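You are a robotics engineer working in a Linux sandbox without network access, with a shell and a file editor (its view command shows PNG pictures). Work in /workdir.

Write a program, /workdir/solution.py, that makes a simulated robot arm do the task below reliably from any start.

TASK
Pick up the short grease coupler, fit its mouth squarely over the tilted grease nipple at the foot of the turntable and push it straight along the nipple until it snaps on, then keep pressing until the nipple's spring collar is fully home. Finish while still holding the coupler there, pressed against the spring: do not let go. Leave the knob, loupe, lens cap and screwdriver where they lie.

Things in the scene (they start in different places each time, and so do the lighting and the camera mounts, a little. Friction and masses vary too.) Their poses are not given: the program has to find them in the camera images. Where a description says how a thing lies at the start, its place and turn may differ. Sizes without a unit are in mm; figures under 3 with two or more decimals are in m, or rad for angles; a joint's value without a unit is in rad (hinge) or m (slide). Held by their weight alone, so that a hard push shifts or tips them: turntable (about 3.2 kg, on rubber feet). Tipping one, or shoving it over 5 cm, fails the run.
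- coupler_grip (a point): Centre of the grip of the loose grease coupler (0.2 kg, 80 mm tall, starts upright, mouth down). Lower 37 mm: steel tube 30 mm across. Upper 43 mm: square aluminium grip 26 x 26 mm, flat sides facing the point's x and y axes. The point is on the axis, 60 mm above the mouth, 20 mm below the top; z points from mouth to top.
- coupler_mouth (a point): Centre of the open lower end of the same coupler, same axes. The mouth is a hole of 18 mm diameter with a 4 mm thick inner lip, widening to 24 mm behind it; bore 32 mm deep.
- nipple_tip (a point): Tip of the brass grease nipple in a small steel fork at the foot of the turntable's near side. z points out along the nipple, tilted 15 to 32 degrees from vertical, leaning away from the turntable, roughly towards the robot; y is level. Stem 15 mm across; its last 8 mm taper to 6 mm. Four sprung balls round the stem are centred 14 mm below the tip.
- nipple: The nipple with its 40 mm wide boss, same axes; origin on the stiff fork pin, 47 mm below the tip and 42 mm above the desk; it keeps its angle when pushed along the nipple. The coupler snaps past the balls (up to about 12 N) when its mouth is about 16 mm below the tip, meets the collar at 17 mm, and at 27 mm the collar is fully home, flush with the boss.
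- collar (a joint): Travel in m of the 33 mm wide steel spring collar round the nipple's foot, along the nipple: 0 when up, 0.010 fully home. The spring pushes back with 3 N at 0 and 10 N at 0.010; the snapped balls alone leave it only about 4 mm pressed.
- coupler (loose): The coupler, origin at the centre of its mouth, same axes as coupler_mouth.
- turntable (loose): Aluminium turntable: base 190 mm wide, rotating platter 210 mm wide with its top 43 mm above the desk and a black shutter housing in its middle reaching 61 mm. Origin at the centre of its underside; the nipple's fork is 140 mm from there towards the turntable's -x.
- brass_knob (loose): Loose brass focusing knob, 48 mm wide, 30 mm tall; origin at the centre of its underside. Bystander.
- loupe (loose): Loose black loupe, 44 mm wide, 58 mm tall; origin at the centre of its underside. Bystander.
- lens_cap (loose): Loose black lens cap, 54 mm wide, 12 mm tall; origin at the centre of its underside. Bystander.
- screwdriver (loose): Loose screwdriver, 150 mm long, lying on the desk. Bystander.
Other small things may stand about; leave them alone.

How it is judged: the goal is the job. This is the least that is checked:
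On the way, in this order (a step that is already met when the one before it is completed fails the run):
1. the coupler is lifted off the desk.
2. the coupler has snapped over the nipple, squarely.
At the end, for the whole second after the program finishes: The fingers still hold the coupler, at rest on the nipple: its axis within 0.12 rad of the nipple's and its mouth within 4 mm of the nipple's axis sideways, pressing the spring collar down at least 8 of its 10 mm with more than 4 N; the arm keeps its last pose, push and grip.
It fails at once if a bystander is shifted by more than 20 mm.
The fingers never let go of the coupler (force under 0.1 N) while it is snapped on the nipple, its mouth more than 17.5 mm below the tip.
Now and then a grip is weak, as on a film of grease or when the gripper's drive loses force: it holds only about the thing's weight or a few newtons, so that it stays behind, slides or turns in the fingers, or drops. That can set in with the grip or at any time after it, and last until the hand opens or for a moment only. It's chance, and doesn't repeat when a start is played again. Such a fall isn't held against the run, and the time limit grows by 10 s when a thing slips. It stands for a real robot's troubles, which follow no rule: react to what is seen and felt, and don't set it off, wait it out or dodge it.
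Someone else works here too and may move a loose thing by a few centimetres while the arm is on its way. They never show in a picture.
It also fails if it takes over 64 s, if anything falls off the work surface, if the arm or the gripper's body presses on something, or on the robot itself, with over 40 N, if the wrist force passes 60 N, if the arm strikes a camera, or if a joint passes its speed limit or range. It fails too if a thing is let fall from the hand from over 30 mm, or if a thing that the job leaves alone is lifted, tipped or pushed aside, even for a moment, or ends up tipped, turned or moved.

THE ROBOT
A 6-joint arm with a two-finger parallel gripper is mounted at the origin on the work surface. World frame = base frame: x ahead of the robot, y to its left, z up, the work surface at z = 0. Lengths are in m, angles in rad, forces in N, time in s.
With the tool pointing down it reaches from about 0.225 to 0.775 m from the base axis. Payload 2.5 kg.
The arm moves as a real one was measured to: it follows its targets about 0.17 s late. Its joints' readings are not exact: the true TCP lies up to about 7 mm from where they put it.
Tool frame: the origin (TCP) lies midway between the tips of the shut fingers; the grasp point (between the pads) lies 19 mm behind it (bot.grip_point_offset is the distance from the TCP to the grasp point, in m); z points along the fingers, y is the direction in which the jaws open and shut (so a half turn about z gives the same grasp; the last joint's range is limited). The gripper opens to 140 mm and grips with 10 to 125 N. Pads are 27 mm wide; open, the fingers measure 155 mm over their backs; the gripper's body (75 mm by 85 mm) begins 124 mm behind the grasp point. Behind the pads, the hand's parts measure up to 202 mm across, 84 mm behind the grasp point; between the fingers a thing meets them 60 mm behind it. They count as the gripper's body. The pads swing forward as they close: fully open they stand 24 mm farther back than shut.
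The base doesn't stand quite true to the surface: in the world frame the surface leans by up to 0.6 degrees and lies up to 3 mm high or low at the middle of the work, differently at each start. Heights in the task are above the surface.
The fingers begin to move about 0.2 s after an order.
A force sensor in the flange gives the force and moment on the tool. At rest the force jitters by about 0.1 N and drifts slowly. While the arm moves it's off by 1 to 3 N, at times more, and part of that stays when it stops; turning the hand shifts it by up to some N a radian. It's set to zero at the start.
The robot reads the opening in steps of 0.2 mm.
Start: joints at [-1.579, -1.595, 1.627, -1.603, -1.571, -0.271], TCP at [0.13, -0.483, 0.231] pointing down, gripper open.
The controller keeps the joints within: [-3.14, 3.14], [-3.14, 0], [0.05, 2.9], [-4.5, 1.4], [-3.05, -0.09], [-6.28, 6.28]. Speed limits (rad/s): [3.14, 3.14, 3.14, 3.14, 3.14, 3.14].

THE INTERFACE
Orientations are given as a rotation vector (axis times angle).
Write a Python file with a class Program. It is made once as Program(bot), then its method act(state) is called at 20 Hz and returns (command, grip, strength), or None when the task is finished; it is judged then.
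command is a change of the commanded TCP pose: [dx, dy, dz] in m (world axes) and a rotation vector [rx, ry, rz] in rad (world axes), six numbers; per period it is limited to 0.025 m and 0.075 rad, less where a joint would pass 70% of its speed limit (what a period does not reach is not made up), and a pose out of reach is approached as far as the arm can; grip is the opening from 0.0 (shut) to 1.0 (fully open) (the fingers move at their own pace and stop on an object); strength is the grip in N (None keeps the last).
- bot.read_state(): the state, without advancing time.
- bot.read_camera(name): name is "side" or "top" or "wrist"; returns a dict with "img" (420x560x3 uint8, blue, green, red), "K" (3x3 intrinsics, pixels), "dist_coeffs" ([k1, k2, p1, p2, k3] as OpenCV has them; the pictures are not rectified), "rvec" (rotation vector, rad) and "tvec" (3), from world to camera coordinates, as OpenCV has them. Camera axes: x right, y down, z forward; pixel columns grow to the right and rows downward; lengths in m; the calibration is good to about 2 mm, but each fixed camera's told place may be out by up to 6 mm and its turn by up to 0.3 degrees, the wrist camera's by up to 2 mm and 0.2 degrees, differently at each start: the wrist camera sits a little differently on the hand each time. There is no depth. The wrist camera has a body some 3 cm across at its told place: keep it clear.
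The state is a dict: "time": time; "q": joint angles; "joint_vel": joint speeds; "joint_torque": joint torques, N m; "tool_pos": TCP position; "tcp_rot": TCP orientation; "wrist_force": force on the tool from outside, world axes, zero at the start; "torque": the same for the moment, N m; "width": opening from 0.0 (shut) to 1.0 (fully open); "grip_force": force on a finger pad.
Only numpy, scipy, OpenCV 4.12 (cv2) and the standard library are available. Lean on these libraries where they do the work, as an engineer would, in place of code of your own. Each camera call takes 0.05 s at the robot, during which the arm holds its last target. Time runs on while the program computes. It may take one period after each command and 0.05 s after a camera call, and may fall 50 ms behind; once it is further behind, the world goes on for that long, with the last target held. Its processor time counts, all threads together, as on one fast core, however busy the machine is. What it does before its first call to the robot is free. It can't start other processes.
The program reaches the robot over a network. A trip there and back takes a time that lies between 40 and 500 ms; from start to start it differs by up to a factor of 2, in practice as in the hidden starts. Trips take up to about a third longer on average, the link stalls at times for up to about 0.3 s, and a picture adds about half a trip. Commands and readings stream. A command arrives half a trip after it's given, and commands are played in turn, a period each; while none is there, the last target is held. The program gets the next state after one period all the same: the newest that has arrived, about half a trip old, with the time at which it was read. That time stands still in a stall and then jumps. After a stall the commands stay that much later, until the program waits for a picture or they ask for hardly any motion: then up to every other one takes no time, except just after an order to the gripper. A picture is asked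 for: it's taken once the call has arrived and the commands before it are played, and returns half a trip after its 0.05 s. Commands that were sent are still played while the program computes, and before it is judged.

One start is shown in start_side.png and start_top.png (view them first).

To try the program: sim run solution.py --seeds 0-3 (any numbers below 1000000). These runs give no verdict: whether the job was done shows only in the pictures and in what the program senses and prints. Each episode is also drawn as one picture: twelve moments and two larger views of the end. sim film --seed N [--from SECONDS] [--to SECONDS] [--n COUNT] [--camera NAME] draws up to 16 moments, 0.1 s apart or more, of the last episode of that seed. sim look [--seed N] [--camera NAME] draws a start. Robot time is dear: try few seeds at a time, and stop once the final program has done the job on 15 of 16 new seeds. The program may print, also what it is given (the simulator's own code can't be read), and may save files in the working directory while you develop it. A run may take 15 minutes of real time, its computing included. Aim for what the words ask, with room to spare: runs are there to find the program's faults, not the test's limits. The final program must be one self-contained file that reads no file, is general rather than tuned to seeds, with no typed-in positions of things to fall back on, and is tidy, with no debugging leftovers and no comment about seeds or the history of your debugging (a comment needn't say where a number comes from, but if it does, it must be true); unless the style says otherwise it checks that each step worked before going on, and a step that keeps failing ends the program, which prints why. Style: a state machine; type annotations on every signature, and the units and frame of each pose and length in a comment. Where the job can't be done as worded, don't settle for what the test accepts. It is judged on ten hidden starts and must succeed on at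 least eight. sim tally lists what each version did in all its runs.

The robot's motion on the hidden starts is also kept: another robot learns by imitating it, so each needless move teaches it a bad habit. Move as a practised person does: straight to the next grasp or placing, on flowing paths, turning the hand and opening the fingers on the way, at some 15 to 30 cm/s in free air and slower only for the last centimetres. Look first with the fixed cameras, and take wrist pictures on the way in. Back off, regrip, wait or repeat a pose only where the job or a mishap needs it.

View /workdir/start_side.png

View /workdir/start_top.png

```bash
cd /workdir; ls -la; sim --help; sim run --help; sim look --help; sim film --help; nproc; python3 -V
```

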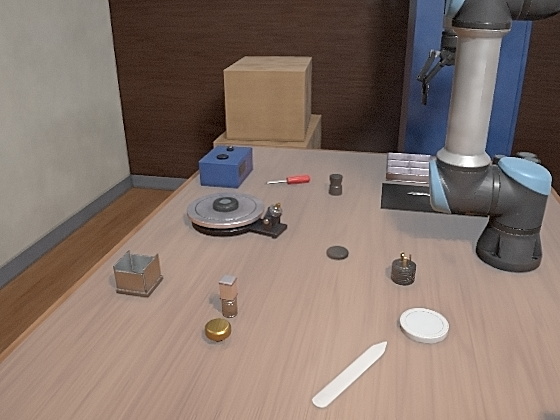

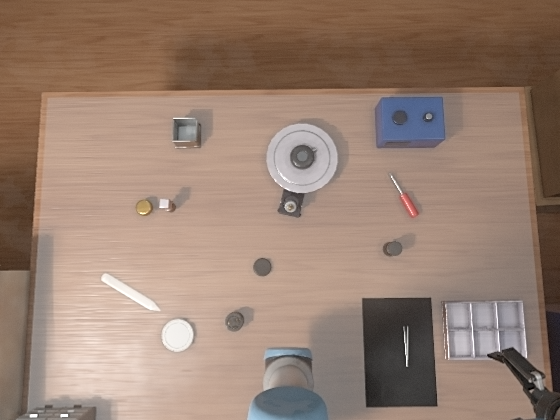

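```text
total 612
drwxr-xr-x  3 agent agent   4096 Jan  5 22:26 .
drwxr-xr-x 23 root  root    4096 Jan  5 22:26 ..
drwxr-xr-x  2 agent agent   4096 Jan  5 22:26 pics
-rw-r--r--  1 agent agent 332099 Jan  1  1970 start_side.png
-rw-r--r--  1 agent agent 277700 Jan  1  1970 start_top.png
usage: sim [-h] {run,look,film,tally} ...

positional arguments:
  {run,look,film,tally}

options:
  -h, --help            show this help message and exit
usage: sim run [-h] [--seeds SEEDS] [--film] program

positional arguments:
  program

options:
  -h, --help     show this help message and exit
  --seeds SEEDS
  --film
usage: sim look [-h] [--seed SEED] [--camera CAMERA]

options:
  -h, --help       show this help message and exit
  --seed SEED
  --camera CAMERA
usage: sim film [-h] [--seed SEED] [--from START] [--to STOP] [--n N]
                [--camera CAMERA]

options:
  -h, --help       show this help message and exit
  --seed SEED
  --from START
  --to STOP
  --n N
  --camera CAMERA
4
Python 3.13.15
```

```bash
cd /workdir; sim look --seed 1; sim look --seed 1 --camera wrist; sim look --seed 2 --camera top; ls -la pics; sim tally; python3 -c "import cv2,scipy,numpy;print(cv2.__version__,scipy.__version__,numpy.__version__)"; pip list 2>/dev/null
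```

```text
picture: /workdir/pics/look_1.png
picture: /workdir/pics/look_2.png
picture: /workdir/pics/look_3.png
total 892
drwxr-xr-x 2 agent agent   4096 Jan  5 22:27 .
drwxr-xr-x 3 agent agent   4096 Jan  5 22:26 ..
-rw-r--r-- 1 agent agent 330847 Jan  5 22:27 look_1.png
-rw-r--r-- 1 agent agent 286148 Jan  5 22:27 look_2.png
-rw-r--r-- 1 agent agent 283428 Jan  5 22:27 look_3.png
no runs yet
4.12.0 1.16.1 2.3.5
```

```bash
cd /workdir; for s in 3 4 5 6 7 8; do sim look --seed $s --camera top;  sim look --seed $s --camera side; done; python3 -c "
import cv2,numpy as np
I=[cv2.imread(f'pics/look_{i}.png') for i in range(1,16)]
print([i.shape for i in I])
cv2.imwrite('m.png',np.vstack([np.hstack(I[0:3]),np.hstack(I[3:9:2]),np.hstack(I[4:10:2])]))
cv2.imwrite('m2.png',np.vstack([np.hstack(I[9::2]),np.hstack(I[10::2])]))
"
```

View /workdir/m.png

View /workdir/m2.png

```text
picture: /workdir/pics/look_4.png
picture: /workdir/pics/look_5.png
picture: /workdir/pics/look_6.png
picture: /workdir/pics/look_7.png
picture: /workdir/pics/look_8.png
picture: /workdir/pics/look_9.png
picture: /workdir/pics/look_10.png
picture: /workdir/pics/look_11.png
picture: /workdir/pics/look_12.png
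picture: /workdir/pics/look_13.png
picture: /workdir/pics/look_14.png
picture: /workdir/pics/look_15.png
[(420, 560, 3), (420, 560, 3), (420, 560, 3), (420, 560, 3), (420, 560, 3), (420, 560, 3), (420, 560, 3), (420, 560, 3), (420, 560, 3), (420, 560, 3), (420, 560, 3), (420, 560, 3), (420, 560, 3), (420, 560, 3), (420, 560, 3)]
```

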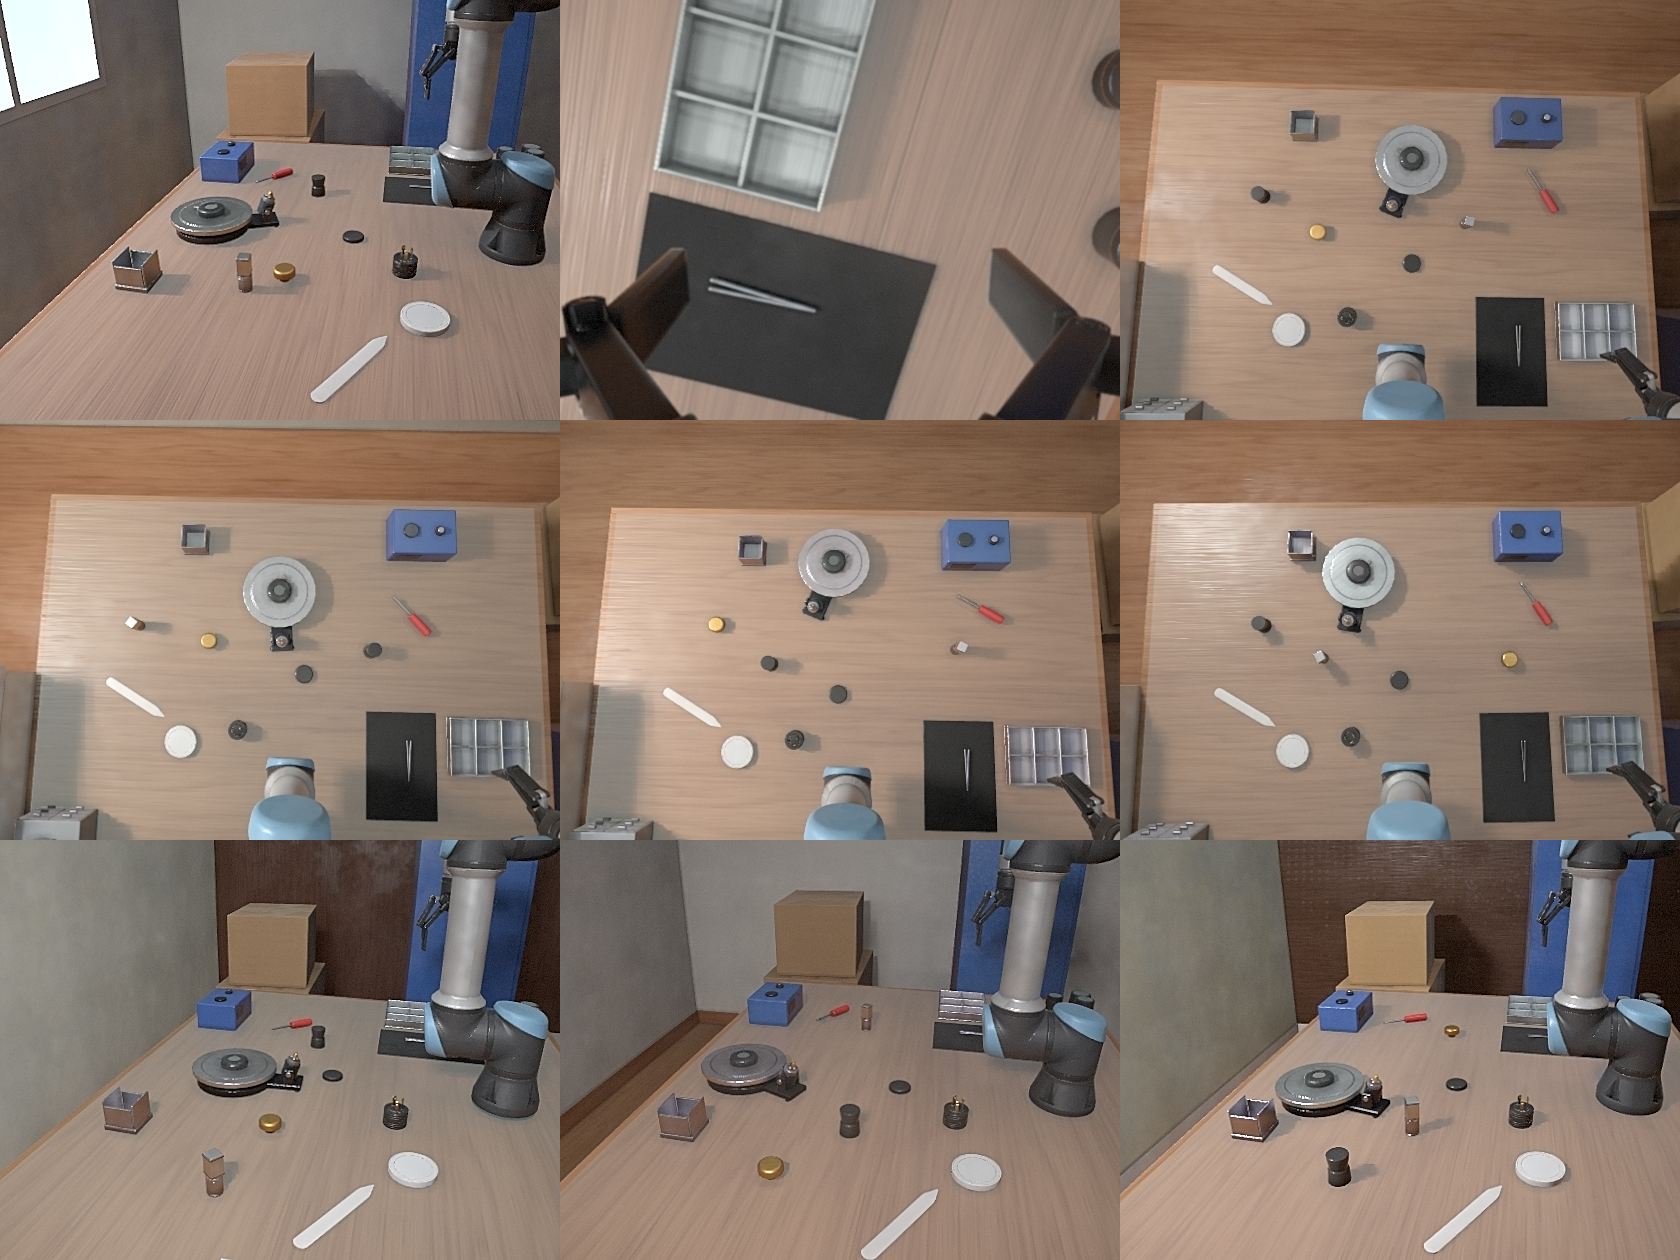

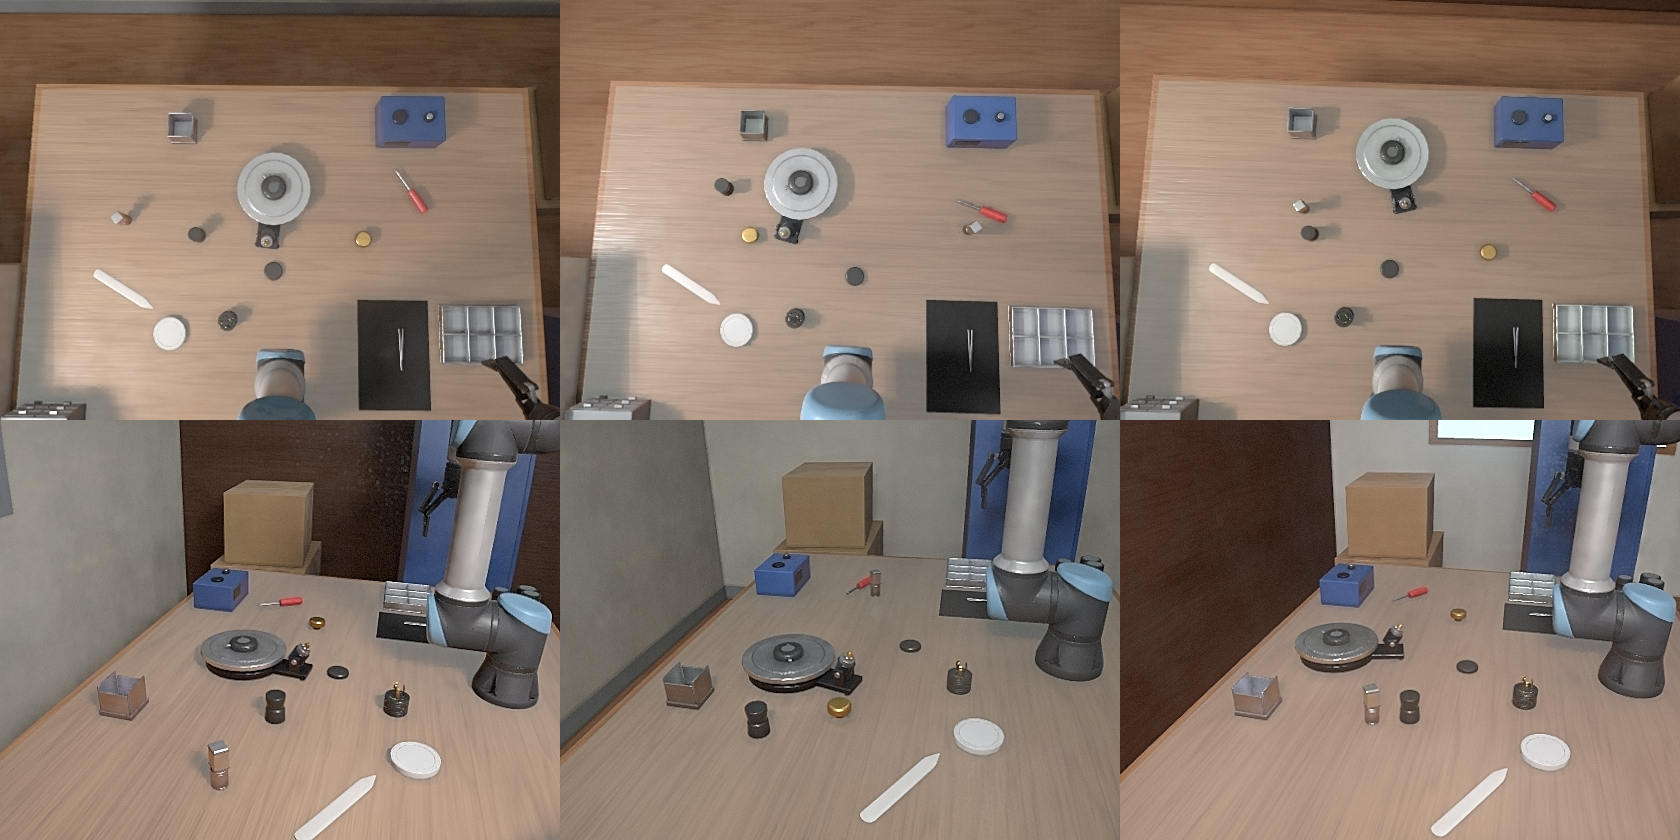

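```bash
cd /workdir; mkdir -p dev data; cat > dev/probe0.py <<'E'
import numpy as np, pickle, time, os
from scipy.spatial.transform import Rotation as R
class Program:
    def __init__(s,bot):
        s.bot=bot
    def act(s,st):
        b=s.bot
        d={'state':st}
        for n in('top','side','wrist'):
            d[n]=b.read_camera(n); print(n,b.read_state()['time'])
            c=d[n];Rc=R.from_rotvec(np.ravel(c['rvec'])).as_matrix();C=-Rc.T@np.ravel(c['tvec'])
            print(np.round(c['K'],1).tolist(),np.round(c['dist_coeffs'],4),C.round(4),Rc[2].round(3))
        Rt=R.from_rotvec(st['tcp_rot']).as_matrix()
        print('cam in tool',Rt.T@(C-st['tool_pos']),(Rt.T@Rc.T).round(4),Rt.round(3))
        print(st,b.grip_point_offset,[a for a in dir(b) if a[0]!='_'],list(c))
        k=len([f for f in os.listdir('data') if f.startswith('s')])
        pickle.dump(d,open(f'data/s{time.time():.3f}.pkl','wb'))
        return None
E
time sim run dev/probe0.py --seeds 1-3; ls data
```

```text
seed 1: ran (1.99 s)
  peaks (forces smoothed over 0.04 s; joint_speed as a share of its limit): {'wrist_N': 0.02, 'joint_speed': 0.0}
  printed:
    top 0.175
    [[420.7, 0.0, 276.7], [0.0, 420.7, 210.3], [0.0, 0.0, 1.0]] [-0.0037  0.      0.      0.      0.    ] [0.3863 0.0256 1.2323] [ 0.138  0.    -0.99 ]
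    side 0.4
    [[477.7, 0.0, 281.0], [0.0, 477.7, 205.2], [0.0, 0.0, 1.0]] [-0.1092  0.      0.      0.      0.    ] [0.3085 1.0461 0.5608] [ 0.207 -0.884 -0.418]
    wrist 0.6333
    [[456.7, 0.0, 279.0], [0.0, 456.7, 209.3], [0.0, 0.0, 1.0]] [-0.0033  0.      0.      0.      0.    ] [ 0.1498 -0.5585  0.4569] [-0.063  0.229 -0.971]
    cam in tool [ 0.07827136  0.00047365 -0.22566451] [[-1.000e-04 -9.714e-01 -2.375e-01]
     [ 1.000e+00 -3.000e-04  1.000e-03]
     [-1.000e-03 -2.375e-01  9.714e-01]] [[ 0.26  -0.966 -0.   ]
     [-0.966 -0.26  -0.   ]
     [ 0.     0.    -1.   ]]
    {'time': 0.0, 'q': array([-1.579296, -1.5945  ,  1.6272  , -1.603512, -1.5708  , -0.271296]), 'joint_vel': array([-0.00058031,  0.00029807, -0.00077226, -0.00089365,  0.00266546,
            0.00151942]), 'joint_torque': array([ 2.26738598e-01, -2.28036987e+01, -2.36646176e+01, -2.63460594e+00,
            4.04174009e-02,  2.02356485e-02]), 'tool_pos': array([ 0.12989946, -0.48284424,  0.23120006]), 'tcp_rot': array([ 2.49333434e+00, -1.91122885e+00,  1.02019908e-05]), 'wrist_force': array([0., 0., 0.]), 'torque': array([0.00830498, 0.00553634, 0.00312941]), 'grip_force': 0.0, 'width': 1.0003499999999999} 0.0188 ['MotionError', 'grip_point_offset', 'read_camera', 'read_state'] ['img', 'K', 'dist_coeffs', 'rvec', 'tvec']
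seed 2: ran (2.37 s)
  peaks (forces smoothed over 0.04 s; joint_speed as a share of its limit): {'wrist_N': 0.06, 'joint_speed': 0.0}
  printed:
    top 0.2583
    [[420.7, 0.0, 276.7], [0.0, 420.7, 210.3], [0.0, 0.0, 1.0]] [-0.0037  0.      0.      0.      0.    ] [0.3853 0.0333 1.2356] [ 0.143 -0.018 -0.99 ]
    side 0.6083
    [[477.7, 0.0, 281.0], [0.0, 477.7, 205.2], [0.0, 0.0, 1.0]] [-0.1092  0.      0.      0.      0.    ] [0.2991 1.0457 0.5874] [ 0.224 -0.874 -0.431]
    wrist 0.9667
    [[456.7, 0.0, 279.0], [0.0, 456.7, 209.3], [0.0, 0.0, 1.0]] [-0.0033  0.      0.      0.      0.    ] [ 0.1498 -0.5586  0.4569] [-0.063  0.229 -0.971]
    cam in tool [ 0.07827628  0.00048453 -0.22567817] [[-1.000e-04 -9.714e-01 -2.375e-01]
     [ 1.000e+00 -3.000e-04  1.000e-03]
     [-1.000e-03 -2.375e-01  9.714e-01]] [[ 0.26  -0.966 -0.   ]
     [-0.966 -0.26   0.   ]
     [-0.     0.    -1.   ]]
    {'time': 0.0, 'q': array([-1.579284, -1.594488,  1.627212, -1.6035  , -1.570812, -0.271284]), 'joint_vel': array([-0.00038147, -0.00079479,  0.00086968,  0.0002521 ,  0.00154476,
           -0.00125792]), 'joint_torque': array([-1.30058200e-01, -2.24972825e+01, -2.36972889e+01, -2.65285799e+00,
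           -6.00892150e-04, -1.56081570e-02]), 'tool_pos': array([ 0.12990119, -0.48283506,  0.23118718]), 'tcp_rot': array([-2.49334063e+00,  1.91123367e+00,  3.88745848e-05]), 'wrist_force': array([0., 0., 0.]), 'torque': array([-0.00012749,  0.00120653,  0.00090984]), 'grip_force': 0.0, 'width': 1.0003499999999999} 0.0188 ['MotionError', 'grip_point_offset', 'read_camera', 'read_state'] ['img', 'K', 'dist_coeffs', 'rvec', 'tvec']
seed 3: ran (2.09 s)
  peaks (forces smoothed over 0.04 s; joint_speed as a share of its limit): {'wrist_N': 0.02, 'joint_speed': 0.0}
  printed:
    top 0.1917
    [[420.7, 0.0, 276.7], [0.0, 420.7, 210.3], [0.0, 0.0, 1.0]] [-0.0037  0.      0.      0.      0.    ] [0.3883 0.0215 1.2335] [ 0.121  0.013 -0.993]
    side 0.4583
    [[477.7, 0.0, 281.0], [0.0, 477.7, 205.2], [0.0, 0.0, 1.0]] [-0.1092  0.      0.      0.      0.    ] [0.2784 1.0538 0.5438] [ 0.22  -0.897 -0.385]
    wrist 0.725
    [[456.7, 0.0, 279.0], [0.0, 456.7, 209.3], [0.0, 0.0, 1.0]] [-0.0033  0.      0.      0.      0.    ] [ 0.1498 -0.5585  0.4569] [-0.063  0.229 -0.971]
    cam in tool [ 0.07827299  0.00047612 -0.22566726] [[-1.000e-04 -9.714e-01 -2.375e-01]
     [ 1.000e+00 -3.000e-04  1.000e-03]
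     [-1.100e-03 -2.375e-01  9.714e-01]] [[ 0.26  -0.966  0.   ]
     [-0.966 -0.26  -0.   ]
     [ 0.    -0.    -1.   ]]
    {'time': 0.0, 'q': array([-1.579296, -1.5945  ,  1.6272  , -1.6035  , -1.570776, -0.271296]), 'joint_vel': array([-0.00080683,  0.00107605,  0.00057154,  0.0005699 , -0.00014796,
           -0.00136056]), 'joint_torque': array([-2.72356053e-01, -2.26984448e+01, -2.36899307e+01, -2.62021906e+00,
           -6.44800744e-03, -3.10103213e-03]), 'tool_pos': array([ 0.12990775, -0.48284018,  0.23119886]), 'tcp_rot': array([-2.49333865e+00,  1.91123216e+00, -2.89761024e-05]), 'wrist_force': array([0., 0., 0.]), 'torque': array([-0.00653805,  0.00102404,  0.00498412]), 'grip_force': 0.0, 'width': 1.0003499999999999} 0.0188 ['MotionError', 'grip_point_offset', 'read_camera', 'read_state'] ['img', 'K', 'dist_coeffs', 'rvec', 'tvec']
3 run
s1799188103.437.pkl
s1799188103.629.pkl
s1799188103.691.pkl

real	0m3.245s
user	0m0.021s
sys	0m0.007s
```

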